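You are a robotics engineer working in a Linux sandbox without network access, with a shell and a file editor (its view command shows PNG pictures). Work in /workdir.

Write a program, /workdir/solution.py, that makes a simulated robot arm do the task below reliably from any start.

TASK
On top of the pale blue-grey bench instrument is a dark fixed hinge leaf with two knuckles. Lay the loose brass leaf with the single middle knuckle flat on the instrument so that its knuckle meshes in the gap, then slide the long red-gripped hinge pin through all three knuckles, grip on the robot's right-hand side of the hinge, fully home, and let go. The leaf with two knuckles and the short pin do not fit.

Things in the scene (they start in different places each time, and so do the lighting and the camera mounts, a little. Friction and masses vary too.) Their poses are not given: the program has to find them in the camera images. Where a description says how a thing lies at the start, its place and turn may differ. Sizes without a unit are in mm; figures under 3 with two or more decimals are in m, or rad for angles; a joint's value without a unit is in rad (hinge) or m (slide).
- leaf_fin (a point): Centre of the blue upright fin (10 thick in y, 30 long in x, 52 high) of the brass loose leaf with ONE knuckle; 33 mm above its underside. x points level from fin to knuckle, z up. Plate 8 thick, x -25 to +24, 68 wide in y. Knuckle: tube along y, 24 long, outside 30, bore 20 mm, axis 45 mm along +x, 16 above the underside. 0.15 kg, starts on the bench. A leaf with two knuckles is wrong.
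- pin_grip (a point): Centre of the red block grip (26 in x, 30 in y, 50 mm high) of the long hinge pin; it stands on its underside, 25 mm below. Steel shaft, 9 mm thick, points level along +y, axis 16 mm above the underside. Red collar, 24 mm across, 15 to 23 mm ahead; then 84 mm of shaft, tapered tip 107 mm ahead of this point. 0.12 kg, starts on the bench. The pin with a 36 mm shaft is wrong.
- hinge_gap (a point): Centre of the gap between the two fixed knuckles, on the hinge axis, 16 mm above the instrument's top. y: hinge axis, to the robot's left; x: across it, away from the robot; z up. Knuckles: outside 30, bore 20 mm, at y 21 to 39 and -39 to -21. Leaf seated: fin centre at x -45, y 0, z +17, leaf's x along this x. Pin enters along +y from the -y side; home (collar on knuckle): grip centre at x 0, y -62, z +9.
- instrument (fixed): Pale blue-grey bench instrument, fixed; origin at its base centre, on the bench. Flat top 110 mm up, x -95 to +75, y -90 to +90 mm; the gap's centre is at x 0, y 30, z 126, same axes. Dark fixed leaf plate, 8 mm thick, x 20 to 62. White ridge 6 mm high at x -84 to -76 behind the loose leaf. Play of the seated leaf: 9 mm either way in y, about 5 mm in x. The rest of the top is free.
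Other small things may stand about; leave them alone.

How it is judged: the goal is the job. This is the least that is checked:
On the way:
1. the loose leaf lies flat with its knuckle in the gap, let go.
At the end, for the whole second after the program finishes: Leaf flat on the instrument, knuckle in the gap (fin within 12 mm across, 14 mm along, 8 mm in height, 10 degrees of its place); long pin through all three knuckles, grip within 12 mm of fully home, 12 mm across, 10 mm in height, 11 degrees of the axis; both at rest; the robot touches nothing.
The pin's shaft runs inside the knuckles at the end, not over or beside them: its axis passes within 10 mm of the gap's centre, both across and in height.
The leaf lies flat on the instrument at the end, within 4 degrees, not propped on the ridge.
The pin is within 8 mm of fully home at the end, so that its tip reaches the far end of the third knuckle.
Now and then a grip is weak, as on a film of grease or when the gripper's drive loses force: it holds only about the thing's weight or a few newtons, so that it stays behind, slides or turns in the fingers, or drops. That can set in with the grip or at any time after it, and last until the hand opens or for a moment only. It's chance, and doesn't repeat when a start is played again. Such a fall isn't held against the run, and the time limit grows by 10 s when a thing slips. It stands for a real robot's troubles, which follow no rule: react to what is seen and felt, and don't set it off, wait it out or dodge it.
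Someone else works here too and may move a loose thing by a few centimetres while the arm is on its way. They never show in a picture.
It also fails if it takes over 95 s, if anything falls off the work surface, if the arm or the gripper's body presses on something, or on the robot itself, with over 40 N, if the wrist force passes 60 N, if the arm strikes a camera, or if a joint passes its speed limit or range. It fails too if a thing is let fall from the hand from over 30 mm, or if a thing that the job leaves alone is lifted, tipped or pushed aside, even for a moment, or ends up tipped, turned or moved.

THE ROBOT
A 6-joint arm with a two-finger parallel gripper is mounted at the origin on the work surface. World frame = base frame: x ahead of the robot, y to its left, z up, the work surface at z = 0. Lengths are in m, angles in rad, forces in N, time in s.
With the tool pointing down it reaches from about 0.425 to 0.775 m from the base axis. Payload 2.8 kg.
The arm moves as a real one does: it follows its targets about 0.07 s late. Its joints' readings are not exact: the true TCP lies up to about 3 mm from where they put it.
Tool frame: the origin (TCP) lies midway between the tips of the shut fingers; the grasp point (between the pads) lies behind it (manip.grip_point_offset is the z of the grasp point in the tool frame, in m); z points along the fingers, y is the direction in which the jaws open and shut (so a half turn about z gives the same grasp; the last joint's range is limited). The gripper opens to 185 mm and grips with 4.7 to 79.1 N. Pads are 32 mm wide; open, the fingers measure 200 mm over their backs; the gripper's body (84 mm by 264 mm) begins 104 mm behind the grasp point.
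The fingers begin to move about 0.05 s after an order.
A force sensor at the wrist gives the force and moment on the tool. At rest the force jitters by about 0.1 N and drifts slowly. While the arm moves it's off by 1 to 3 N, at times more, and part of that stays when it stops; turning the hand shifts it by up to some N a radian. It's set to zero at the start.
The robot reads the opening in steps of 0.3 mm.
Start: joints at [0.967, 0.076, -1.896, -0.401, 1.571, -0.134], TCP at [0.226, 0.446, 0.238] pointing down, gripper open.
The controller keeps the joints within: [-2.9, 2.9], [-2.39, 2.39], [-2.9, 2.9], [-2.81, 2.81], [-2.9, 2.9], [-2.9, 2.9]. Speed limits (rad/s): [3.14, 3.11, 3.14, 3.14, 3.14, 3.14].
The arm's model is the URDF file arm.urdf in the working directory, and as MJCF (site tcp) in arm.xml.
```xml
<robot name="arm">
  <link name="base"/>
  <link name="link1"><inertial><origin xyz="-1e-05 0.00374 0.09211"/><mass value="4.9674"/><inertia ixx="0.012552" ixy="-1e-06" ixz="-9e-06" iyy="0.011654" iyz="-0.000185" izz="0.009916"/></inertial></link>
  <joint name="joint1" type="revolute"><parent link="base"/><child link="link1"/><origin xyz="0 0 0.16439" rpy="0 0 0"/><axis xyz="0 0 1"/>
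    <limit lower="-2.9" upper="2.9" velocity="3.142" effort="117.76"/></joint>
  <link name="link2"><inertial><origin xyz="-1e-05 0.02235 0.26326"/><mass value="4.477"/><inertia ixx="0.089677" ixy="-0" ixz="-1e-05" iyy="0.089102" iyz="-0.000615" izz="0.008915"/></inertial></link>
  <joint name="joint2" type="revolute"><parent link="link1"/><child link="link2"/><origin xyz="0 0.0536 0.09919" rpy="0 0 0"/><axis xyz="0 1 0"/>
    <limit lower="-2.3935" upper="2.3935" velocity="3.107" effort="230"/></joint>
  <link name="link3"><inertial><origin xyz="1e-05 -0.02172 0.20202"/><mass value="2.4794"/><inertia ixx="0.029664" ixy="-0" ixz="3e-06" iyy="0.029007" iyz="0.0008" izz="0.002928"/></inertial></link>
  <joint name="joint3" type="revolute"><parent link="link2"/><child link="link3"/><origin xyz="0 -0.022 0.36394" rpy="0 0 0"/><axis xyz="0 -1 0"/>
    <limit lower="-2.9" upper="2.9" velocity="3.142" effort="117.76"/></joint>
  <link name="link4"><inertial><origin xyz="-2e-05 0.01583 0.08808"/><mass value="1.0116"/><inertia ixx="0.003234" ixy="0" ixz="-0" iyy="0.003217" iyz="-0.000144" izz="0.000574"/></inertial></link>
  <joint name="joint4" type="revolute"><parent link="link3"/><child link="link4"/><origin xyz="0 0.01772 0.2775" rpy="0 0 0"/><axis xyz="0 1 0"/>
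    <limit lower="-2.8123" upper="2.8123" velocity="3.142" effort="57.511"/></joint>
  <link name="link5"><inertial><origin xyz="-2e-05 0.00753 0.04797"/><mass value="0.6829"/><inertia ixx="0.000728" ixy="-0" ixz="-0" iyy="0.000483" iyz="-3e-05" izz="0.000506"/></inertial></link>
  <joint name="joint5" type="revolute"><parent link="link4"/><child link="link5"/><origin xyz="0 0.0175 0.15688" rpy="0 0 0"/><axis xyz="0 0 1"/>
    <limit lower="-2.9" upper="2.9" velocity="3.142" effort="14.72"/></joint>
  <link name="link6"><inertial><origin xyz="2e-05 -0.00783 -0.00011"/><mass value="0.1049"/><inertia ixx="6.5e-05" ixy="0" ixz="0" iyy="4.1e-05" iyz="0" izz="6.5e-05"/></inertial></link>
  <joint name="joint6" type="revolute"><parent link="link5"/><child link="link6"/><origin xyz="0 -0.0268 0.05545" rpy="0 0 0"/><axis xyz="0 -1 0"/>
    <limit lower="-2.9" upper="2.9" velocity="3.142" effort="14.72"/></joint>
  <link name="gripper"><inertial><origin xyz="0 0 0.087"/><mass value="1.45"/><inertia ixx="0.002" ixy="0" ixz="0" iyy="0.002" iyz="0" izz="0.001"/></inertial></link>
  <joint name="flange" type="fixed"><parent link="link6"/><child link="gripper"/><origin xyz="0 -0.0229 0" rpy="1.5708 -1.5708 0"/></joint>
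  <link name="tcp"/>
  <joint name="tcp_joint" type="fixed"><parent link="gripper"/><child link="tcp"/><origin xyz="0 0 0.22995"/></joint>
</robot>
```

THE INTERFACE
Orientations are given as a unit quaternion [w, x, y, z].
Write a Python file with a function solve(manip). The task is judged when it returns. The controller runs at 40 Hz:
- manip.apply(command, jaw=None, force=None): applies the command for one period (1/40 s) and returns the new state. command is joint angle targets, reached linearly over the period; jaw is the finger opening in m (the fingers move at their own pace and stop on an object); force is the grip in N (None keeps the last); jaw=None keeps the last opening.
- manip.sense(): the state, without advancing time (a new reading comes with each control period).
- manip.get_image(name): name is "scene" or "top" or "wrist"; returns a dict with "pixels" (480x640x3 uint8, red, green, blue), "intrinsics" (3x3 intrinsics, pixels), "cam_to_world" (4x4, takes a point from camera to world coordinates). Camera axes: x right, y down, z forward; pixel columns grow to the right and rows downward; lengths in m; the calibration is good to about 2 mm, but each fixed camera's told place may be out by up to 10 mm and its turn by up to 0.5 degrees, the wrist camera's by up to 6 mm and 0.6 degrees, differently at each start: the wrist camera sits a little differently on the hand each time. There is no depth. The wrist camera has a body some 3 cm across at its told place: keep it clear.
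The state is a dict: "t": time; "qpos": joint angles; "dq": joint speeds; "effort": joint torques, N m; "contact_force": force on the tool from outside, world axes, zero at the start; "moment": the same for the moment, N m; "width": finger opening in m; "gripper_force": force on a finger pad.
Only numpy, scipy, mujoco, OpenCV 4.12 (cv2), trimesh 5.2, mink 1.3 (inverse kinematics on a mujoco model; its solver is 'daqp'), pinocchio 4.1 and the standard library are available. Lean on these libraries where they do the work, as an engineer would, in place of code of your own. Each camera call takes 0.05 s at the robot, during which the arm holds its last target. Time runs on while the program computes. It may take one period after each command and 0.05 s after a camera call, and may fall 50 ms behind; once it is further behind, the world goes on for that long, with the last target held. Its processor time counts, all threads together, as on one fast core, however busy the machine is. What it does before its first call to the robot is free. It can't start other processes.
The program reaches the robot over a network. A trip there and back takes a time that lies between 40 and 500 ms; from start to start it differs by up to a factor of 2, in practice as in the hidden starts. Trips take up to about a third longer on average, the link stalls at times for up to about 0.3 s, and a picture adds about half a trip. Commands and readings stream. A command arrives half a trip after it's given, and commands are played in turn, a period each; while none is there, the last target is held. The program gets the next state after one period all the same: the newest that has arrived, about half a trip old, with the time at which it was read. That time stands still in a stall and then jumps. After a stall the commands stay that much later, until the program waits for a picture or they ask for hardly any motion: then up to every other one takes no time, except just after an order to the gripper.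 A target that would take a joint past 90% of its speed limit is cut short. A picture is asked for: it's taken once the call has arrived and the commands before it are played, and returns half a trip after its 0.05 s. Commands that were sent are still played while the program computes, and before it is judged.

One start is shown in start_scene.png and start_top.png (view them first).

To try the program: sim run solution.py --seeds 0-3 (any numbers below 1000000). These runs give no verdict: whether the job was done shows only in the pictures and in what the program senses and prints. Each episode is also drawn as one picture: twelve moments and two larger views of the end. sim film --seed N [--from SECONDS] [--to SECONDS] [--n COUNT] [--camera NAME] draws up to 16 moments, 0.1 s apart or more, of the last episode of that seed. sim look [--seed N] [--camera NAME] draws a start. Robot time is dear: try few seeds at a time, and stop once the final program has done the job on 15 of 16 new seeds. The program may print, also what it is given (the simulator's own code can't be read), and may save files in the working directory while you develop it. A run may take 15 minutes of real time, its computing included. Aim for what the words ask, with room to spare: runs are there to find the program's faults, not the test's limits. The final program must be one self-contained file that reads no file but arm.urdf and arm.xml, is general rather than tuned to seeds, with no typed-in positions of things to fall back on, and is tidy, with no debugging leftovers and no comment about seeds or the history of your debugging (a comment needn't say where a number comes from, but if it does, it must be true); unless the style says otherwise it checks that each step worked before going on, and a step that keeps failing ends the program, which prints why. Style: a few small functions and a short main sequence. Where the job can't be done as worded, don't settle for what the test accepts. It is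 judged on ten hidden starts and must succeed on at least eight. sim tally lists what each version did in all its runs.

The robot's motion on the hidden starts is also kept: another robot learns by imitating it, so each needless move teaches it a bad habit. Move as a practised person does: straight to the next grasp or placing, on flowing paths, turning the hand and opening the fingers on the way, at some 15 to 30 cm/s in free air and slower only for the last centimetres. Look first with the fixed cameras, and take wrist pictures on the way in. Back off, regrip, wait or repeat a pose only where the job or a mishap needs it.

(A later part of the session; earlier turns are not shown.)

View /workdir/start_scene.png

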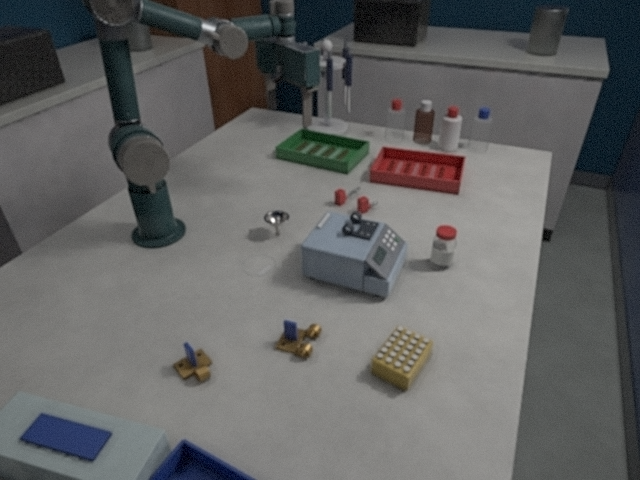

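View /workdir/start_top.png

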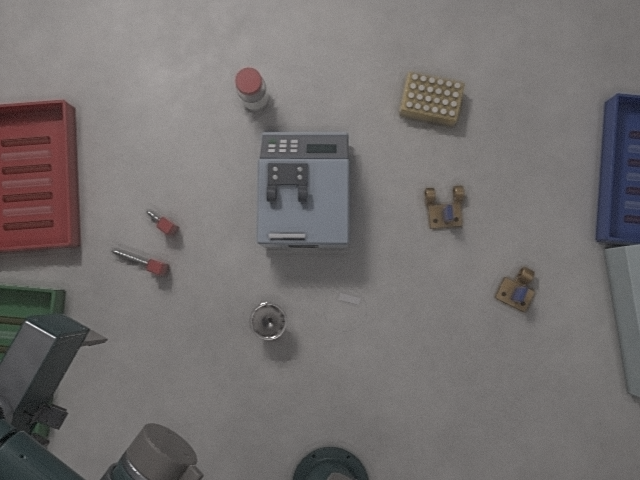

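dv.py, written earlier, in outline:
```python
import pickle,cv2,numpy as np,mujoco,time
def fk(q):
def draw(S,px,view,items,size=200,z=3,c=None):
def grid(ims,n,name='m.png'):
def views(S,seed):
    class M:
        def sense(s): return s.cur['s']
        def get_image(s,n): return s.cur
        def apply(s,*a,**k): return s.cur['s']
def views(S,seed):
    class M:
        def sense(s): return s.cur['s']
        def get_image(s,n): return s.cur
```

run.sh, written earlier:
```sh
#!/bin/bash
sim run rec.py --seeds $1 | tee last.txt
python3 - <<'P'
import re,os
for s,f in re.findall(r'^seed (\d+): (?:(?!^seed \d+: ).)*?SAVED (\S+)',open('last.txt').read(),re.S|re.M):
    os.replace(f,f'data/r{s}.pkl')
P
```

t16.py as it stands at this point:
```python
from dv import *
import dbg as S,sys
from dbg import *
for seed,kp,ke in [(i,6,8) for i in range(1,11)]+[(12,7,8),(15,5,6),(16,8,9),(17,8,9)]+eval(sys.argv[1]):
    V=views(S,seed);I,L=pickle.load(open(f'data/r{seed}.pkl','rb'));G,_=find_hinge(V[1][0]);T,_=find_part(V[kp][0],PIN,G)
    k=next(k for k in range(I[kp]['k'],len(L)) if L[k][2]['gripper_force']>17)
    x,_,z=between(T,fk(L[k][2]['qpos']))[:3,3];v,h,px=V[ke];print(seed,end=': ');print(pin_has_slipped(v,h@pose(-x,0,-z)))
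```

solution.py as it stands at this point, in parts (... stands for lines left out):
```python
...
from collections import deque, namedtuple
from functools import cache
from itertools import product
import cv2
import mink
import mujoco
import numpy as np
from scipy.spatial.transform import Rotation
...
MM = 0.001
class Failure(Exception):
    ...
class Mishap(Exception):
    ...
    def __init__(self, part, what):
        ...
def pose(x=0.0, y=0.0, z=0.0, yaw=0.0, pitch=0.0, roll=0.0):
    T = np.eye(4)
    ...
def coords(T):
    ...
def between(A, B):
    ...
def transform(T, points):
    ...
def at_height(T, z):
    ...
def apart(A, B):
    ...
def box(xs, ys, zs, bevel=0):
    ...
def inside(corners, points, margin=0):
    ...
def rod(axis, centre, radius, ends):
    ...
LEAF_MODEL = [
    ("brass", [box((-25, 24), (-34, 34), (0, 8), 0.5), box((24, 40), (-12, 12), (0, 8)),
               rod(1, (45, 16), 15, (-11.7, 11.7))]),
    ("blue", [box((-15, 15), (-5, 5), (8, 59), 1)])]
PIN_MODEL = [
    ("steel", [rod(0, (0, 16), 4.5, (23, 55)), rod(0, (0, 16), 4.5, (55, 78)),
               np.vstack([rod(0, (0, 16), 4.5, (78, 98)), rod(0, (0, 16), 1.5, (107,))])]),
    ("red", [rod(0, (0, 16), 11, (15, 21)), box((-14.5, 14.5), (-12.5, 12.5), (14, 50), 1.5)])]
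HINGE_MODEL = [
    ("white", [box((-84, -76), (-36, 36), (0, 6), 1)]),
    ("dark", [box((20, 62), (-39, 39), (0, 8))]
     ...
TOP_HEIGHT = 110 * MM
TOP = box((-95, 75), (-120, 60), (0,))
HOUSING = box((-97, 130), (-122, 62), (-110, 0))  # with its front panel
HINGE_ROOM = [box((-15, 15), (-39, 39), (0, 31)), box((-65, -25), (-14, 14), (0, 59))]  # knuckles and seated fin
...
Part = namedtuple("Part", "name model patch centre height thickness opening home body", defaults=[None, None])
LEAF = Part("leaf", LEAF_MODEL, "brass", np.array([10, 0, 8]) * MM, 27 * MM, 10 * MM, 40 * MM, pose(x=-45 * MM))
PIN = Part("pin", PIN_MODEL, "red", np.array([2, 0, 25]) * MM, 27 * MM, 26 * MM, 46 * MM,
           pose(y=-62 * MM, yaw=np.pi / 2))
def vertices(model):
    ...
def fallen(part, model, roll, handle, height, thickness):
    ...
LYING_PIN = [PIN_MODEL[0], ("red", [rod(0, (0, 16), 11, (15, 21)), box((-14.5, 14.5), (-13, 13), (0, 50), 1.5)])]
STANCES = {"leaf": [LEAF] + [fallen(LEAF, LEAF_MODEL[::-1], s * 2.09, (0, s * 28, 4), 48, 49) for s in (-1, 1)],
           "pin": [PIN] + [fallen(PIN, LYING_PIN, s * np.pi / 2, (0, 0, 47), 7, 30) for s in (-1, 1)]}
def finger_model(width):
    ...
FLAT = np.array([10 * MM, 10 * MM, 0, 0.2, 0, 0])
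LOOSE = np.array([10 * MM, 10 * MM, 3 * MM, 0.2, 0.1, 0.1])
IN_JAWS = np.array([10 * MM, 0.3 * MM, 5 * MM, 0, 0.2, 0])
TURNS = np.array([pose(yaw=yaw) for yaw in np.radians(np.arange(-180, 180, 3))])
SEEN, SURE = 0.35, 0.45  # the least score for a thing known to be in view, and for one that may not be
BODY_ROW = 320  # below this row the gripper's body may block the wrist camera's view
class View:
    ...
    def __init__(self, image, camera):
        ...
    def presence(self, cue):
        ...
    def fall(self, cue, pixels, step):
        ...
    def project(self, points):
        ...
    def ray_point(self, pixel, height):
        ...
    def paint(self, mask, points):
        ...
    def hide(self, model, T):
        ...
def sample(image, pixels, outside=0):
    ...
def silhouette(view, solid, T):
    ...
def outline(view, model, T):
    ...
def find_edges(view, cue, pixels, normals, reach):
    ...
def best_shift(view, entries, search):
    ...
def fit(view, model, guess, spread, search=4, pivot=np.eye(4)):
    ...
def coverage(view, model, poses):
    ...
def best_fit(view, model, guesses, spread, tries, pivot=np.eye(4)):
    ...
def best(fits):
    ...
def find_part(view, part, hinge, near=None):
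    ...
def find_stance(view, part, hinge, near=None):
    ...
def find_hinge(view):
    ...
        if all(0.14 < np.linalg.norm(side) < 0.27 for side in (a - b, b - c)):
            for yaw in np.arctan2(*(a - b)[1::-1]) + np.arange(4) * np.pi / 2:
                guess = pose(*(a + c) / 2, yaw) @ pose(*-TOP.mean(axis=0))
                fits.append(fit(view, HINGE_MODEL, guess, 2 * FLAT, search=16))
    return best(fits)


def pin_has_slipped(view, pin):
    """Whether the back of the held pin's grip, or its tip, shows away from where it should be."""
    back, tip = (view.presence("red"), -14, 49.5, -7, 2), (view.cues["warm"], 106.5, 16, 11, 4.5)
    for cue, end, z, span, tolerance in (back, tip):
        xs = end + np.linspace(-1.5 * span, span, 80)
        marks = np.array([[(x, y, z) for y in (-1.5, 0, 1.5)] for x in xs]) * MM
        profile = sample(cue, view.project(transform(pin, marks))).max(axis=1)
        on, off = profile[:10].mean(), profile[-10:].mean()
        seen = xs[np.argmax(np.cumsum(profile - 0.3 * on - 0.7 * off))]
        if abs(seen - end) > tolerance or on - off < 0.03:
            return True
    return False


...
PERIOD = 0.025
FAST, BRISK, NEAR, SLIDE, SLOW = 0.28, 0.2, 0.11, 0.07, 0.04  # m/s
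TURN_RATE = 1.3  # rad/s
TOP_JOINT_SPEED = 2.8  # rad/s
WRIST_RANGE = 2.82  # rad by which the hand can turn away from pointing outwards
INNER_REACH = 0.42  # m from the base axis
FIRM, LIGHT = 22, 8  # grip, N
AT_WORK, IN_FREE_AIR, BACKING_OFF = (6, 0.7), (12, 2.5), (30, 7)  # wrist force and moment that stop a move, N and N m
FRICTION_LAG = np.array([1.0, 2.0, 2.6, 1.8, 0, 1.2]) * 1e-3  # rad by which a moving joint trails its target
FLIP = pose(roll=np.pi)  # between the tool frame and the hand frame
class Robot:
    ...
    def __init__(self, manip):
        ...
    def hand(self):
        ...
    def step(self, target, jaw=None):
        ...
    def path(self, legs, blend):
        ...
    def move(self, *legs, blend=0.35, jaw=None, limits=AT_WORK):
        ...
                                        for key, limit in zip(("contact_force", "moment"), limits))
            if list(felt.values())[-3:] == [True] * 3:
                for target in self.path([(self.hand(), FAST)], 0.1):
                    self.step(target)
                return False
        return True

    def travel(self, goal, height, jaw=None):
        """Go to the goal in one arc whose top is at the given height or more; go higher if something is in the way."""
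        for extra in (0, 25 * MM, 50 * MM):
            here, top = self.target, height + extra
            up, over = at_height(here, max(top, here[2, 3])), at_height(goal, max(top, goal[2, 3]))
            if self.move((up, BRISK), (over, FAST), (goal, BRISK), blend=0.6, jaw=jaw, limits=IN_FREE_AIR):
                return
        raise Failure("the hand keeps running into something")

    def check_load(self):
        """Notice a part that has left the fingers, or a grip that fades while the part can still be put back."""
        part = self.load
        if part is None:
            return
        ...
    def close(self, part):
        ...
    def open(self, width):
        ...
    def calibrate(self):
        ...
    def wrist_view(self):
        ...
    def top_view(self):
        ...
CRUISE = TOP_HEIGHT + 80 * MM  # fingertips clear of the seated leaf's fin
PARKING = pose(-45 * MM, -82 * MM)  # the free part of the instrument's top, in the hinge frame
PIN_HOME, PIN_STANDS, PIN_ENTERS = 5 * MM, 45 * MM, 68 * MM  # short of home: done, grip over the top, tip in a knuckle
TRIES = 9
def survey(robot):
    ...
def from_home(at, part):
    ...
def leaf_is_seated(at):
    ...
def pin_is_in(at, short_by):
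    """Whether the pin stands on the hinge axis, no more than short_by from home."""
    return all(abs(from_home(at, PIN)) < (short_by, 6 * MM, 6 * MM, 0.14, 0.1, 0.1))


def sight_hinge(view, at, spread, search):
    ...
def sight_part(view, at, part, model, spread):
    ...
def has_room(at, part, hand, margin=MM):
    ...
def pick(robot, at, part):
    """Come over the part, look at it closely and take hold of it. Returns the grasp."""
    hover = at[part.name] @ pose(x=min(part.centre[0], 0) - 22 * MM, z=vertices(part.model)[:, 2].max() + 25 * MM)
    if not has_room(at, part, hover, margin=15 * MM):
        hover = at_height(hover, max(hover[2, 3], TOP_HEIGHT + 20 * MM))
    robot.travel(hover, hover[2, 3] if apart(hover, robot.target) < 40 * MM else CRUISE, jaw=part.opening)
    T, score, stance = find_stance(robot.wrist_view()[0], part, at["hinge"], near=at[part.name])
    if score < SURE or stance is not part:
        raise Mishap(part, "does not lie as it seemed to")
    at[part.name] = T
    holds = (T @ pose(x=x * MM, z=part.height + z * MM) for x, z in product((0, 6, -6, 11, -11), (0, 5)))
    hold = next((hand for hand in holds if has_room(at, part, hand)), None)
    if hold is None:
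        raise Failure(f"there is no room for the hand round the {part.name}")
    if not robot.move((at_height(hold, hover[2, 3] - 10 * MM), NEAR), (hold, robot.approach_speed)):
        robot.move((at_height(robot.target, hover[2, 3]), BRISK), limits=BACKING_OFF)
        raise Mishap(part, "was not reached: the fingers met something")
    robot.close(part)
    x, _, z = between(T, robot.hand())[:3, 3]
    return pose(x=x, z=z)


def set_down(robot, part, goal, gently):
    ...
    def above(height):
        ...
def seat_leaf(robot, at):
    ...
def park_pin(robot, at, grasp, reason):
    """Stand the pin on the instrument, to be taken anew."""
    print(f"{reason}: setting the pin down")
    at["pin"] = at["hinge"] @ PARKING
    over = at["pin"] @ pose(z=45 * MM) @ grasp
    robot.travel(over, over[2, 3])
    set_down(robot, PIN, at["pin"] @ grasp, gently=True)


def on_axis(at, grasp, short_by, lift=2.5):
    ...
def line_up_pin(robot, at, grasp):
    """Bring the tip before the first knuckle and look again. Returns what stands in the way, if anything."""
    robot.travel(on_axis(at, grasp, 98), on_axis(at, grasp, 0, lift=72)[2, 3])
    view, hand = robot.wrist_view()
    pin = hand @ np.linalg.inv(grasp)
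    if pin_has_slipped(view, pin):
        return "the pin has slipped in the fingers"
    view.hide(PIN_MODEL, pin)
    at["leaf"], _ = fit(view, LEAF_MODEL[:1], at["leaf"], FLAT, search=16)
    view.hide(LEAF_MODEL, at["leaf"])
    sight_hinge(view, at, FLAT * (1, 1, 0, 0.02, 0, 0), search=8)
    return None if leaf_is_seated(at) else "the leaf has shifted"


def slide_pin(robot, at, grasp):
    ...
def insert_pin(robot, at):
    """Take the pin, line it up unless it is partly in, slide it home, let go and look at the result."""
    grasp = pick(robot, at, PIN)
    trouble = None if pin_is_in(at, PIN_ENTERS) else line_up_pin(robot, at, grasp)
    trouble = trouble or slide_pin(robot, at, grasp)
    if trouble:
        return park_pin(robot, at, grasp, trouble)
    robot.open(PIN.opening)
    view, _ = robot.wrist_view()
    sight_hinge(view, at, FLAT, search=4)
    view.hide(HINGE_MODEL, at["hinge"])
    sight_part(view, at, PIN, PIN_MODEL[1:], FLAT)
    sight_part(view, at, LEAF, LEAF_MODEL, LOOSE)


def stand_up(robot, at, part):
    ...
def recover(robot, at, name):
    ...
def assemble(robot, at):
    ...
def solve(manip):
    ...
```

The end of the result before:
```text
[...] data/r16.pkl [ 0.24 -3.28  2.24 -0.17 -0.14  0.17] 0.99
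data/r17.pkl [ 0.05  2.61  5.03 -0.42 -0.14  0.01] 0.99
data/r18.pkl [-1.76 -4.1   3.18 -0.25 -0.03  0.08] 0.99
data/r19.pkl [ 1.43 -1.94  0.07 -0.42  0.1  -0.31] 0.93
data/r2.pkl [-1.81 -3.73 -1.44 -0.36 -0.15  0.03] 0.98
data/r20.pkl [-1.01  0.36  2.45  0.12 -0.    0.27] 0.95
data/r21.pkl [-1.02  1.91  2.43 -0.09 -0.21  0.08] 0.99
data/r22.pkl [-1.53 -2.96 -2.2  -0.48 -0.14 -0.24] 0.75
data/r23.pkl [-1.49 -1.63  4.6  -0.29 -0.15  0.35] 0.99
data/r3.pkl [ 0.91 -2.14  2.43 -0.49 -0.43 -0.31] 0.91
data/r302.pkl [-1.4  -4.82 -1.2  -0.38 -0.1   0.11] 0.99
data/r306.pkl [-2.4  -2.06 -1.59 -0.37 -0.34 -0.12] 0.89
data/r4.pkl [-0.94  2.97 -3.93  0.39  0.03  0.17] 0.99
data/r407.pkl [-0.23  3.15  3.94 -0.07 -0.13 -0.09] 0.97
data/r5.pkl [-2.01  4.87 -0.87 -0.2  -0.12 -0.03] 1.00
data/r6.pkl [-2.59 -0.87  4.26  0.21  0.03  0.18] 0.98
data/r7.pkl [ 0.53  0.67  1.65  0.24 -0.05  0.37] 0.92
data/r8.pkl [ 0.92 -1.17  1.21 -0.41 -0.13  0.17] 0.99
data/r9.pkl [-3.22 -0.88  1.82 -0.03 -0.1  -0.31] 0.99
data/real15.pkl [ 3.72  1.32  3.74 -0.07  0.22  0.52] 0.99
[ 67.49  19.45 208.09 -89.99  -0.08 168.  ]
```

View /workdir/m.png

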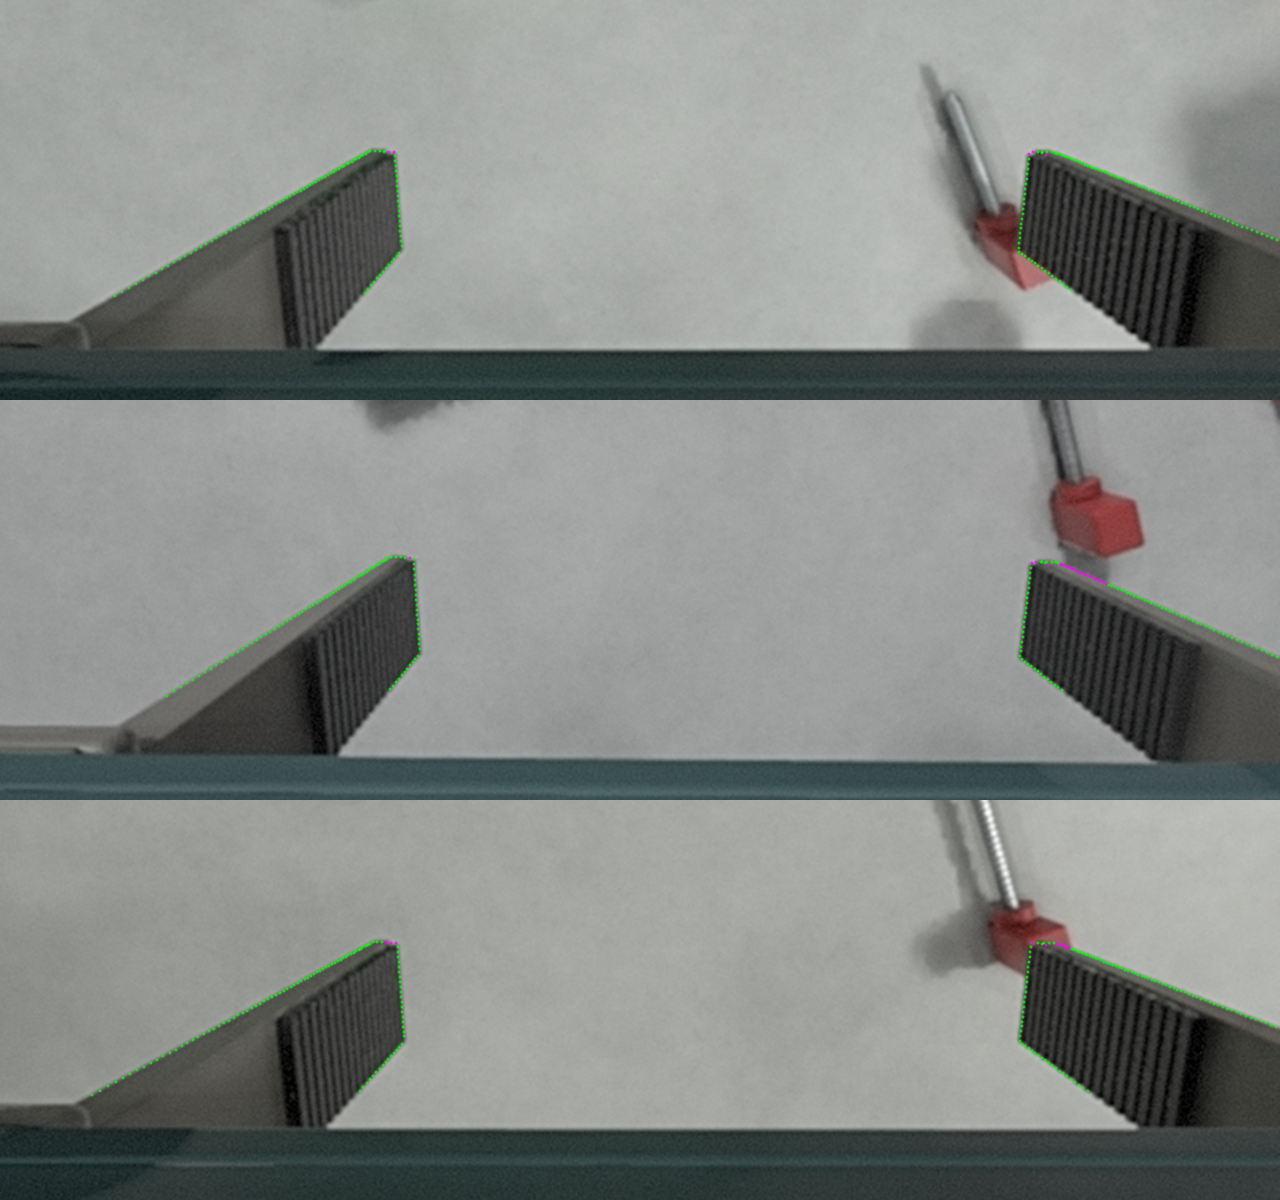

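```bash
cd /workdir && cat > t21.py <<'E'
from dv import *
import solution as S,sys
from solution import *
ims=[]
def aim(view,pin):
    edges=box(range(26,98,2),(-4.5,4.5),(16,))
    out=edges*(0,1,0)/4.5*0.7
    def sharp(T):
        u=view.project(transform(T,edges));n=view.project(transform(T,edges+out))-u
        f=view.fall('steel',u[None],n[None])[0]
        return np.minimum(f,.15).mean()
    Ts=[pin@pose(yaw=a) for a in np.linspace(-.07,.07,29)]
    s=np.array([sharp(T) for T in Ts]);return Ts[s.argmax()],s
for seed,kp,ke in [(i,6,8) for i in range(1,11)]+[(12,7,8),(15,5,6),(16,8,9),(306,5,6),(407,5,6),(302,7,8)]:
    V=views(S,seed);I,L=pickle.load(open(f'data/r{seed}.pkl','rb'));G,_=find_hinge(V[1][0]);T,_=find_part(V[kp][0],PIN,G)
    k=next(k for k in range(I[kp]['k'],len(L)) if L[k][2]['gripper_force']>17)
    c=coords(between(T,fk(L[k][2]['qpos'])));x,_,z=c[:3];v,h,px=V[ke];pin=h@pose(-x,0,-z)
    res=[]
    for a in (0,-.035,.035):
        P,sh=fit(v,PIN_MODEL[:1],pin@pose(yaw=a),np.array([0,0,0,.03,0,0]),search=0);res.append(coords(between(pin,P))[3]*57.3)
    P2,s=aim(v,pin)
    print(seed,np.array(res),'%.2f'%sh,'scan %.2f'%(coords(between(pin,P2))[3]*57.3),(s*100).astype(int),'w %.1f'%(I[ke]['s']['width']*1e3))
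    im=cv2.resize(px[...,::-1],None,fx=2,fy=2,interpolation=cv2.INTER_CUBIC)
    for Q,col in((P2,(0,255,0)),):
      for p in v.project(transform(Q,box((30,60,90),(-4.5,4.5),(16,)))).tolist()+v.project(transform(Q,box((107,),(0,),(16,)))).tolist(): cv2.circle(im,tuple(np.rint(np.array(p)*2+.5).astype(int)),1,col,-1)
    ims.append(cv2.getRectSubPix(im,(150,480),tuple(map(float,v.project(transform(pin,box((60,),(0,),(16,))))[0]*2))))
grid(ims,8)
E
python3 t21.py
```

View /workdir/m.png

```text
1 [-0.62 -0.62 -0.62] 0.90 scan -0.57 [ 8  8  7  7  8  8  8  7  6  7 10 12 12 12  9  7  6  6  6  6  7  7  7  6  5  6  6  5  5] w 26.2
2 [ 0.34 -1.93  0.34] 0.88 scan 0.29 [ 6  6  5  5  5  6  6  5  4  4  4  6  9 12 13 13 13 12 10  9  8  8  8  7  6  6  6  6  6] w 25.9
3 [0.31 0.3  0.32] 0.90 scan 0.57 [ 6  6  6  5  6  7  8  7  7  7  6  5  8 12 14 14 14 12 10  8  7  7  7  7  8  9  9  9  9] w 25.9
4 [ 0.04 -1.29  0.05] 0.55 scan 0.29 [ 8  7  6  6  7  6  5  7  9  9 10 11 11 10 11 11 11  9  8  8  8  8  8  8  8  7  7  7  7] w 25.9
5 [-0.94 -0.95  0.37] 0.40 scan -0.86 [ 8  8  8  8  8  7  6  7  8 10 12 12 12 11 10  8  8  8  7  7  6  5  4  4  5  5  6  6  6] w 26.2
6 [-0.52 -0.52  2.74] 0.35 scan -0.86 [ 7  7  7  7  7  6  7  9  9 10 12 13 12 11  9  7  7  7  7  7  7  7  7  7  7  7  7  7  7] w 25.9
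7 [0.16 0.15 0.17] 0.61 scan 0.57 [ 7  8  8  8  8  7  7  7  6  7  6  6 10 11 11 11 12 11 10 10  8  8  7  7  7  8  9 10 11] w 25.9
8 [0.28 0.28 0.29] 0.78 scan 0.29 [ 8  7  5  4  3  4  5  6  7  7  7  7  7  9 12 13 13 11  9  8  8  8  7  6  6  6  5  5  5] w 25.9
9 [ 0.05 -2.01  0.05] 0.75 scan 0.29 [ 8  8  8  8  8  8  8  7  6  5  5  5  8 10 10 11 10  8  7  7  6  6  5  5  5  4  5  5  5] w 25.9
10 [-0.22 -0.24 -0.22] 0.71 scan -0.29 [10 10 10 10  8  8  9  9  8  8  9  9 11 13 12 10  9  8  7  7  7  7  7  7  7  7  7  7  7] w 25.9
12 [-0.78 -0.78  1.74] 0.63 scan -0.86 [ 5  5  5  6  6  6  7  7  8 10 12 12 12 11  8  7  7  8 10 10  9  9  9  8  8  7  7  6  5] w 26.2
15 [ 0.26 -2.22  2.75] 0.52 scan 0.29 [5 5 5 5 6 7 7 7 6 6 6 6 6 7 8 8 8 7 6 7 7 8 7 6 6 7 7 7 7] w 25.9
16 [-0.05 -0.06 -0.03] 0.86 scan -0.00 [ 6  5  5  5  5  4  4  4  4  4  5  7  8 10 10  9  8  7  7  7  7  6  6  6  6  6  6  6  5] w 25.9
306 [ 0.14 -1.84  2.02] 0.73 scan 0.00 [ 6  6  5  5  6  7  8  8  7  7  7  7  9 11 11 11 10  8  8 10 10 10 10 10  9  9  9  8  7] w 25.9
407 [-2.3  -2.31  2.26] 0.42 scan -1.72 [ 8  7  7  9 11 10 11 13 14 13 11  9  8  7  7  7  7  7  8  8  9  9  9 10 10 10 10  9  9] w 26.7
302 [ 0.85 -0.28  0.86] 0.59 scan -0.29 [ 4  4  4  4  5  6  6  7  7  6  7  8  9 10 10  8  8  8  8  8  7  6  5  4  4  5  5  5  5] w 25.9
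```

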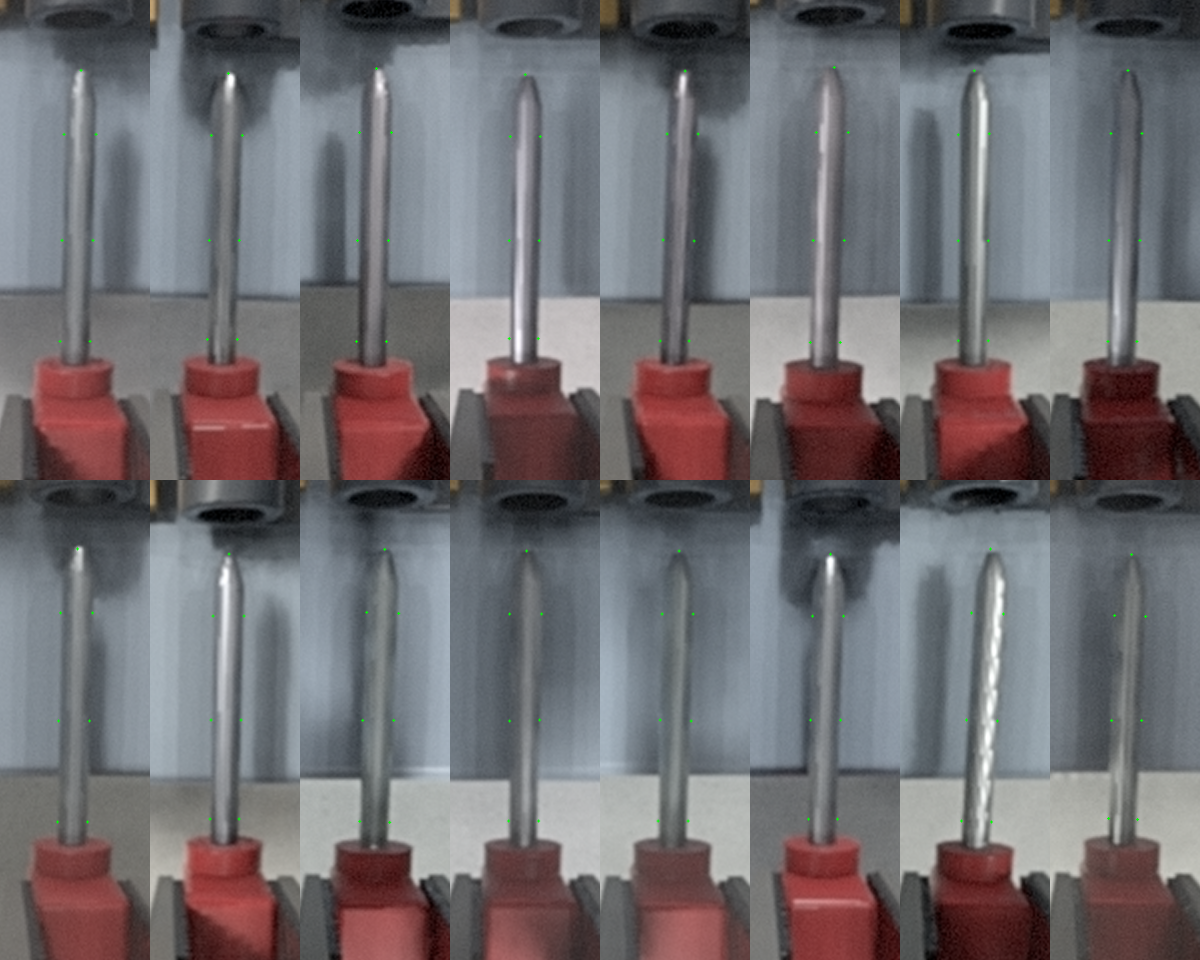

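```bash
cd /workdir && cp solution.py v12.py && python3 - <<'E'
s=open('solution.py').read()
def rep(a,b):
    global s
    assert s.count(a)==1,a
    s=s.replace(a,b)
rep('''def pin_has_slipped(view, pin):
    """Whether the back of the held pin's grip, or its tip, shows away from where it should be."""
    back, tip = (view.presence("red"), -14, 49.5, -7, 2), (view.cues["warm"], 106.5, 16, 11, 4.5)
    for cue, end, z, span, tolerance in (back, tip):
''','''def aim_of_pin(view, pin, width):
    """The held pin, turned to where its shaft shows. The pads can hold it askew, as far as their opening allows."""
    slack = (width - PIN.thickness + 0.6 * MM) / (30 * MM)
    poses = [pin @ pose(yaw=yaw) for yaw in np.linspace(-slack, slack, 21)]
    sides = np.array([view.project(transform(T, box(range(26, 98, 2), (-4.5, 4.5), (16,)))) for T in poses])
    return poses[np.argmax(np.minimum(view.fall("steel", sides, np.array([1.3, 0])), 0.15).sum(axis=1))]


def pin_has_slipped(view, pin):
    """Whether the back of the held pin's grip shows out of place, or its tip shows short, as when it droops."""
    back, tip = (view.presence("red"), -14, 49.5, -7, (-2, 2)), (view.cues["warm"], 106.5, 16, 9, (-4.5, np.inf))
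    for cue, end, z, span, (low, high) in (back, tip):
''')
rep("if abs(seen - end) > tolerance or on - off < 0.03:","if not low < seen - end < high or on - off < 0.03:")
rep('''    def travel(self, goal, height, jaw=None):
        """Go to the goal in one arc whose top is at the given height or more; go higher if something is in the way."""
        for extra in (0, 25 * MM, 50 * MM):
            here, top = self.target, height + extra
            up, over = at_height(here, max(top, here[2, 3])), at_height(goal, max(top, goal[2, 3]))
            if self.move((up, BRISK), (over, FAST), (goal, BRISK), blend=0.6, jaw=jaw, limits=IN_FREE_AIR):
                return
        raise Failure("the hand keeps running into something")
''','''    def arc(self, goal, height, jaw=None):
        """Move to the goal in one arc whose top is at the given height or more."""
        up, over = (at_height(T, max(height, T[2, 3])) for T in (self.target, goal))
        return self.move((up, BRISK), (over, FAST), (goal, BRISK), blend=0.6, jaw=jaw, limits=IN_FREE_AIR)

    def travel(self, goal, height, jaw=None):
        """As arc, but go higher if something is in the way."""
        if not any(self.arc(goal, height + extra * MM, jaw) for extra in (0, 25, 50)):
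            raise Failure("the hand keeps running into something")
''')
rep("(short_by, 6 * MM, 6 * MM, 0.14, 0.1, 0.1))","(short_by, 6 * MM, 6 * MM, 0.3, 0.1, 0.1))")
rep('''    at[part.name] = T
    holds =''','''    at[part.name] = T
    if part is PIN and pin_is_in(at, PIN_ENTERS):  # the knuckles hide its shaft, but they also keep it straight
        T[:3, :3] = (at["hinge"] @ PIN.home)[:3, :3]
    holds =''')
rep('''    """Stand the pin on the instrument, to be taken anew."""''','''    """Stand the pin on the instrument, to be taken anew. Drawing it back on the way down levels a drooping shaft."""''')
rep('''    over = at["pin"] @ pose(z=45 * MM) @ grasp
    robot.travel(over, over[2, 3])
    set_down(robot, PIN''','''    over = at["pin"] @ pose(x=40 * MM, z=80 * MM) @ grasp
    robot.travel(over, over[2, 3])
    robot.move((at["pin"] @ pose(z=25 * MM) @ grasp, NEAR), limits=IN_FREE_AIR)
    set_down(robot, PIN''')
rep('''    """Bring the tip before the first knuckle and look again. Returns what stands in the way, if anything."""
    robot.travel(on_axis(at, grasp, 98), on_axis(at, grasp, 0, lift=72)[2, 3])
    view, hand = robot.wrist_view()
    pin = hand @ np.linalg.inv(grasp)
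    if pin_has_slipped(view, pin):
        return "the pin has slipped in the fingers"
''','''    """Bring the tip before the first knuckle and look again. Returns the grasp as seen, and the trouble if any."""
    if not robot.arc(on_axis(at, grasp, 98), on_axis(at, grasp, 0, lift=72)[2, 3]):
        return grasp, "the pin has caught on something"
    view, hand = robot.wrist_view()
    pin = aim_of_pin(view, hand @ np.linalg.inv(grasp), robot.state["width"])
    if pin_has_slipped(view, pin):
        return grasp, "the pin has slipped in the fingers"
''')
rep('''    return None if leaf_is_seated(at) else "the leaf has shifted"''','''    return between(pin, hand), None if leaf_is_seated(at) else "the leaf has shifted"''')
rep('''    grasp = pick(robot, at, PIN)
    trouble = None if pin_is_in(at, PIN_ENTERS) else line_up_pin(robot, at, grasp)
''','''    grasp, trouble = pick(robot, at, PIN), None
    if not pin_is_in(at, PIN_ENTERS):
        grasp, trouble = line_up_pin(robot, at, grasp)
''')
open('solution.py','w').write(s)
E
awk 'length>120' solution.py
cat > t22.py <<'E'
from dv import *
import solution as S,sys
from solution import *
for seed,kp,ke in [(i,6,8) for i in range(1,11)]+[(12,7,8),(15,5,6),(16,8,9),(306,5,6),(407,5,6),(302,7,8),(17,8,9)]:
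    V=views(S,seed);I,L=pickle.load(open(f'data/r{seed}.pkl','rb'));G,_=find_hinge(V[1][0]);T,_=find_part(V[kp][0],PIN,G)
    k=next(k for k in range(I[kp]['k'],len(L)) if L[k][2]['gripper_force']>17)
    c=coords(between(T,fk(L[k][2]['qpos'])));x,_,z=c[:3];v,h,px=V[ke];pin=h@pose(-x,0,-z)
    t=time.time();P=aim_of_pin(v,pin,I[ke]['s']['width']);t=time.time()-t
    print(seed,'%.2f'%(coords(between(pin,P))[3]*57.3),[[int(pin_has_slipped(v,P@pose(dx*MM,yaw=a))) for dx in (-1,0,1)] for a in (-.012,0,.012)],'%.3f'%t)
E
python3 t22.py
```

```text
1 -0.58 [[0, 0, 0], [0, 0, 0], [0, 0, 0]] 0.001
2 0.29 [[0, 0, 0], [0, 0, 0], [0, 0, 0]] 0.001
3 0.38 [[0, 0, 0], [0, 0, 0], [0, 0, 0]] 0.001
4 -0.67 [[0, 0, 0], [0, 0, 0], [0, 0, 0]] 0.001
5 -0.58 [[0, 0, 0], [0, 0, 0], [0, 0, 0]] 0.001
6 -0.86 [[0, 0, 0], [0, 0, 0], [0, 0, 0]] 0.001
7 0.38 [[0, 0, 0], [0, 0, 0], [0, 0, 0]] 0.001
8 0.38 [[0, 0, 0], [0, 0, 0], [0, 0, 0]] 0.001
9 0.29 [[0, 0, 0], [0, 0, 0], [0, 0, 0]] 0.002
10 -0.19 [[0, 0, 0], [0, 0, 0], [0, 0, 0]] 0.001
12 -0.87 [[0, 0, 0], [0, 0, 0], [0, 0, 0]] 0.002
15 0.19 [[0, 0, 0], [0, 0, 0], [0, 0, 0]] 0.002
16 -0.10 [[0, 0, 0], [0, 0, 0], [0, 0, 0]] 0.002
306 0.00 [[0, 0, 0], [0, 0, 0], [0, 0, 0]] 0.002
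407 -1.71 [[0, 0, 0], [0, 0, 0], [0, 0, 0]] 0.002
302 -0.29 [[0, 0, 0], [0, 0, 0], [0, 0, 0]] 0.002
17 -0.05 [[1, 1, 1], [1, 1, 1], [1, 1, 1]] 0.001
```

```bash
cd /workdir && cat > rec_droop.py <<'E'
"""Development wrapper: the first pin grasp is made with a leaning hand, so that the pin then droops by 40 degrees."""
import sys
sys.path.insert(0,'/workdir')
import solution as S, rec
from solution import pose,MM
pick0,close0=S.pick,S.Robot.close
def pick(robot,at,part):
    if part is not S.PIN: return pick0(robot,at,part)
    S.pick=pick0; keep={}
    def close(self,p):
        keep['T']=T=self.target
        self.move((T@pose(z=11*MM)@pose(pitch=-0.7)@pose(z=-11*MM),S.FAST),limits=S.BACKING_OFF); close0(self,p)
    S.Robot.close=close; pick0(robot,at,part); S.Robot.close=close0
    robot.move((pose(z=100*MM)@robot.target,S.FAST),(pose(z=100*MM)@keep['T'],S.FAST),limits=S.BACKING_OFF)
    return pose(z=25.5*MM)
S.pick=pick
solve=rec.solve
E
cat > rec_stall.py <<'E'
"""Development wrapper: the first slide of the pin ends 28 mm short."""
import sys
sys.path.insert(0,'/workdir')
import solution as S, rec, numpy as np
slide0=S.slide_pin
def slide(robot,at,grasp):
    S.slide_pin=slide0
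    robot.move((S.on_axis(at,grasp,88),S.SLOW),(S.on_axis(at,grasp,28),S.SLIDE))
    at["pin"]=S.at_height(robot.target@np.linalg.inv(grasp),S.TOP_HEIGHT)
S.slide_pin=slide
solve=rec.solve
E
echo '[]' > data/inject.json; sim run rec_droop.py --seeds 306; sim run rec_stall.py --seeds 302
```

```text
seed 306: ran (34.2 s, 0.09 s of it while the program computed)
  peaks (forces smoothed over 0.04 s; joint_speed as a share of its limit): {'wrist_N': 17.77, 'joint_speed': 0.59}; upsets: ['leaf was moved 31 mm at 2.7 s']
  printed:
    the pin has slipped in the fingers: setting the pin down
    done: leaf +0.8 mm across and -4.8 mm along its seat, pin +1.4 mm from home
    SAVED data/new_4006992.pkl t=32.8
seed 306 drawn, picture: /workdir/pics/film_67_306.png
1 run
seed 302: ran (26.43 s, 0.15 s of it while the program computed)
  peaks (forces smoothed over 0.04 s; joint_speed as a share of its limit): {'wrist_N': 5.83, 'joint_speed': 0.33}; upsets: ['leaf was moved 35 mm at 3.0 s']
  printed:
    done: leaf +0.7 mm across and -0.3 mm along its seat, pin +0.6 mm from home
    SAVED data/new_3810209.pkl t=25.0
seed 302 drawn, picture: /workdir/pics/film_68_302.png
1 run
```

View /workdir/pics/film_67_306.png

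```bash
cd /workdir && sim film --seed 306 --from 16.5 --to 25.5 --n 16 --camera wrist
```

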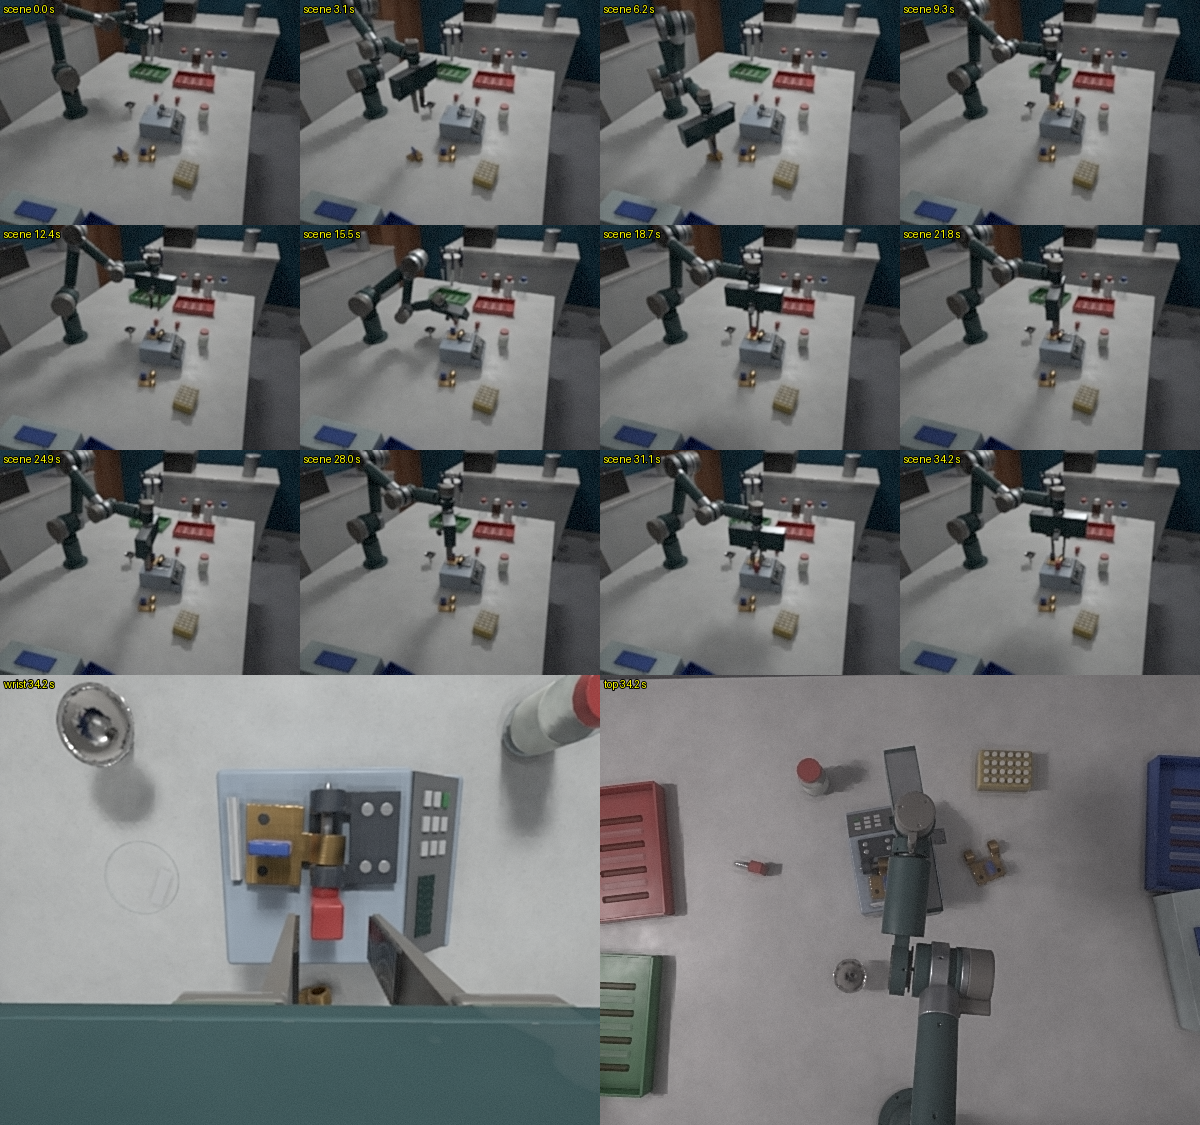

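```text
picture: /workdir/pics/part_9_306.png
```

```bash
cd /workdir && sim run solution.py --seeds 500-507
```

```text
seed 500: ran (23.62 s, 0.12 s of it while the program computed)
  peaks (forces smoothed over 0.04 s; joint_speed as a share of its limit): {'wrist_N': 15.82, 'joint_speed': 0.31}; upsets: ['leaf was moved 22 mm at 3.8 s']
  printed:
    done: leaf +2.1 mm across and +1.0 mm along its seat, pin +0.9 mm from home
seed 501: ran (23.28 s, 0.06 s of it while the program computed)
  peaks (forces smoothed over 0.04 s; joint_speed as a share of its limit): {'wrist_N': 4.9, 'joint_speed': 0.29}
  printed:
    done: leaf +0.8 mm across and +0.7 mm along its seat, pin +0.4 mm from home
seed 502: ran (23.66 s, 0.06 s of it while the program computed)
  peaks (forces smoothed over 0.04 s; joint_speed as a share of its limit): {'wrist_N': 4.96, 'joint_speed': 0.37}; upsets: ['leaf was moved 20 mm at 3.2 s']
  printed:
    done: leaf -0.3 mm across and +0.4 mm along its seat, pin +0.5 mm from home
seed 503: ran (24.43 s, 0.11 s of it while the program computed)
  peaks (forces smoothed over 0.04 s; joint_speed as a share of its limit): {'wrist_N': 4.88, 'joint_speed': 0.27}
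  printed:
    done: leaf +0.6 mm across and +0.8 mm along its seat, pin +0.6 mm from home
seed 504: ran (23.8 s, 0.12 s of it while the program computed)
  peaks (forces smoothed over 0.04 s; joint_speed as a share of its limit): {'wrist_N': 5.17, 'joint_speed': 0.31}
  printed:
    done: leaf +0.5 mm across and +1.1 mm along its seat, pin -0.3 mm from home
seed 505: ran (22.59 s, 0.12 s of it while the program computed)
  peaks (forces smoothed over 0.04 s; joint_speed as a share of its limit): {'wrist_N': 4.65, 'joint_speed': 0.32}
  printed:
    done: leaf -0.0 mm across and +0.8 mm along its seat, pin +0.9 mm from home
seed 506: ran (23.39 s, 0.05 s of it while the program computed)
  peaks (forces smoothed over 0.04 s; joint_speed as a share of its limit): {'wrist_N': 5.13, 'joint_speed': 0.31}; upsets: ['leaf was moved 34 mm at 3.1 s']
  printed:
    done: leaf +0.5 mm across and +0.8 mm along its seat, pin +1.2 mm from home
seed 507: ran (23.42 s, 0.18 s of it while the program computed)
  peaks (forces smoothed over 0.04 s; joint_speed as a share of its limit): {'wrist_N': 5.32, 'joint_speed': 0.28}
  printed:
    done: leaf +0.4 mm across and -0.1 mm along its seat, pin +0.7 mm from home
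seed 500 drawn, picture: /workdir/pics/film_76_500.png
seed 501 drawn, picture: /workdir/pics/film_76_501.png
seed 502 drawn, picture: /workdir/pics/film_76_502.png
seed 503 drawn, picture: /workdir/pics/film_76_503.png
seed 504 drawn, picture: /workdir/pics/film_76_504.png
seed 505 drawn, picture: /workdir/pics/film_76_505.png
seed 506 drawn, picture: /workdir/pics/film_76_506.png
seed 507 drawn, picture: /workdir/pics/film_76_507.png
8 run
```

```bash
cd /workdir && sim run solution.py --seeds 508-515; ./run.sh 500; python3 - <<'E'
from dv import *
I,L=pickle.load(open('data/r500.pkl','rb'));print([i['k'] for i in I])
F=np.array([l[2]['contact_force'] for l in L])
for k in range(len(L)):
    if np.linalg.norm(F[k]-np.median(F[max(0,k-40):k+40],axis=0))>4.5: print(k,F[k],fk(L[k][2]['qpos'])[:3,3]*1e3,L[k][1],'%.1f'%(L[k][2]['width']*1e3))
E
```

```text
seed 508: ran (23.57 s, 0.13 s of it while the program computed)
  peaks (forces smoothed over 0.04 s; joint_speed as a share of its limit): {'wrist_N': 4.58, 'joint_speed': 0.25}; upsets: ['leaf was moved 34 mm at 3.4 s']
  printed:
    done: leaf +0.9 mm across and +0.6 mm along its seat, pin -2.9 mm from home
seed 509: ran (24.09 s, 0.19 s of it while the program computed)
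  peaks (forces smoothed over 0.04 s; joint_speed as a share of its limit): {'wrist_N': 5.14, 'joint_speed': 0.33}
  printed:
    done: leaf +0.1 mm across and +1.1 mm along its seat, pin +0.4 mm from home
seed 510: ran (23.18 s, 0.16 s of it while the program computed)
  peaks (forces smoothed over 0.04 s; joint_speed as a share of its limit): {'wrist_N': 3.62, 'joint_speed': 0.3}
  printed:
    done: leaf +0.1 mm across and +0.0 mm along its seat, pin +0.1 mm from home
seed 511: ran (23.56 s, 0.19 s of it while the program computed)
  peaks (forces smoothed over 0.04 s; joint_speed as a share of its limit): {'wrist_N': 5.46, 'joint_speed': 0.35}
  printed:
    done: leaf +1.1 mm across and +0.5 mm along its seat, pin -0.0 mm from home
seed 512: ran (23.72 s, 0.21 s of it while the program computed)
  peaks (forces smoothed over 0.04 s; joint_speed as a share of its limit): {'wrist_N': 4.91, 'joint_speed': 0.35}
  printed:
    done: leaf +0.1 mm across and +1.2 mm along its seat, pin +1.2 mm from home
seed 513: ran (22.55 s, 0.28 s of it while the program computed)
  peaks (forces smoothed over 0.04 s; joint_speed as a share of its limit): {'wrist_N': 5.63, 'joint_speed': 0.28}; upsets: ['leaf was moved 31 mm at 3.1 s']
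  printed:
    done: leaf +0.2 mm across and +1.4 mm along its seat, pin +0.4 mm from home
seed 514: ran (23.03 s, 0.13 s of it while the program computed)
  peaks (forces smoothed over 0.04 s; joint_speed as a share of its limit): {'wrist_N': 3.83, 'joint_speed': 0.36}
  printed:
    done: leaf +0.7 mm across and +0.3 mm along its seat, pin +0.6 mm from home
seed 515: ran (24.38 s)
  peaks (forces smoothed over 0.04 s; joint_speed as a share of its limit): {'wrist_N': 5.05, 'joint_speed': 0.37}
  printed:
    done: leaf -0.3 mm across and +0.6 mm along its seat, pin +0.7 mm from home
seed 508 drawn, picture: /workdir/pics/film_84_508.png
seed 509 drawn, picture: /workdir/pics/film_84_509.png
seed 510 drawn, picture: /workdir/pics/film_84_510.png
seed 511 drawn, picture: /workdir/pics/film_84_511.png
seed 512 drawn, picture: /workdir/pics/film_84_512.png
seed 513 drawn, picture: /workdir/pics/film_84_513.png
seed 514 drawn, picture: /workdir/pics/film_84_514.png
seed 515 drawn, picture: /workdir/pics/film_84_515.png
8 run
seed 500: ran (23.55 s, 0.07 s of it while the program computed)
  peaks (forces smoothed over 0.04 s; joint_speed as a share of its limit): {'wrist_N': 4.6, 'joint_speed': 0.31}; upsets: ['leaf was moved 22 mm at 3.8 s']
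  printed:
    done: leaf +0.2 mm across and +0.9 mm along its seat, pin +0.1 mm from home
    SAVED data/new_3899301.pkl t=22.1
seed 500 drawn, picture: /workdir/pics/film_85_500.png
1 run
[0, 0, 173, 360, 416, 518, 697, 789]
399 [0.84 0.36 4.36] [554.42 103.25 134.28] None 9.8
662 [ 1.37 -5.7  -1.39] [568.63  30.19 209.4 ] None 25.9
663 [ 1.5  -5.81 -1.14] [570.04  25.46 209.42] None 25.9
664 [ 0.77 -5.54 -2.33] [570.92  22.66 209.38] None 25.9
```

```bash
cd /workdir && python3 - <<'E'
from dv import *
ims=[]
for s in range(500,516):
    im=cv2.imread(f'pics/film_{76 if s<508 else 84}_{s}.png')[740:1000,140:490].copy();cv2.putText(im,str(s),(4,18),0,.6,(0,0,255),2);ims.append(im)
grid(ims,4)
E
sim film --seed 508 --from 18 --to 23.5 --n 12 --camera wrist; sim tally | tail -6
```

View /workdir/m.png

```text
picture: /workdir/pics/part_10_508.png
version 10, rec_tip.py: 1 runs, on seeds 15; peak wrist force 6 N, highest fall 6 mm, largest shift of a thing to be left alone 0 mm
version 11, solution.py: 8 runs, on seeds 300-307; peak wrist force 11 N, highest fall 0 mm, largest shift of a thing to be left alone 0 mm
version 12, solution.py: 10 runs, on seeds 302,306,400-407; peak wrist force 30 N, highest fall 0 mm, largest shift of a thing to be left alone 0 mm
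version 13, rec_droop.py: 1 runs, on seeds 306; peak wrist force 18 N, highest fall 0 mm, largest shift of a thing to be left alone 0 mm
version 14, rec_stall.py: 1 runs, on seeds 302; peak wrist force 6 N, highest fall 0 mm, largest shift of a thing to be left alone 0 mm
version 15, solution.py as it stands: 16 runs, on seeds 500-515; peak wrist force 16 N, highest fall 0 mm, largest shift of a thing to be left alone 0 mm
```

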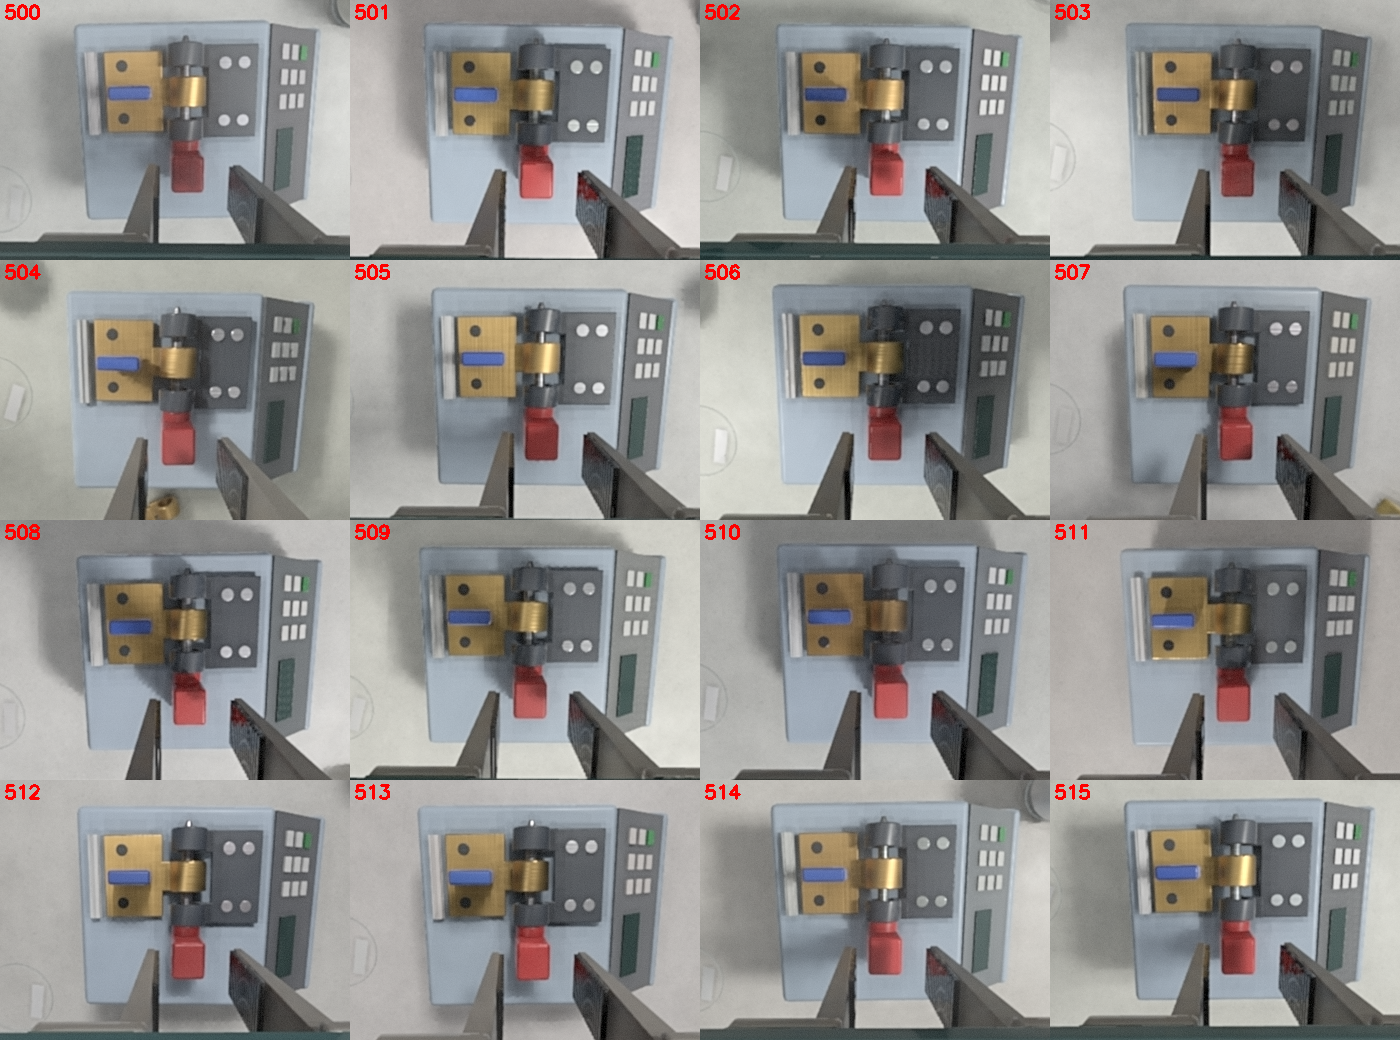

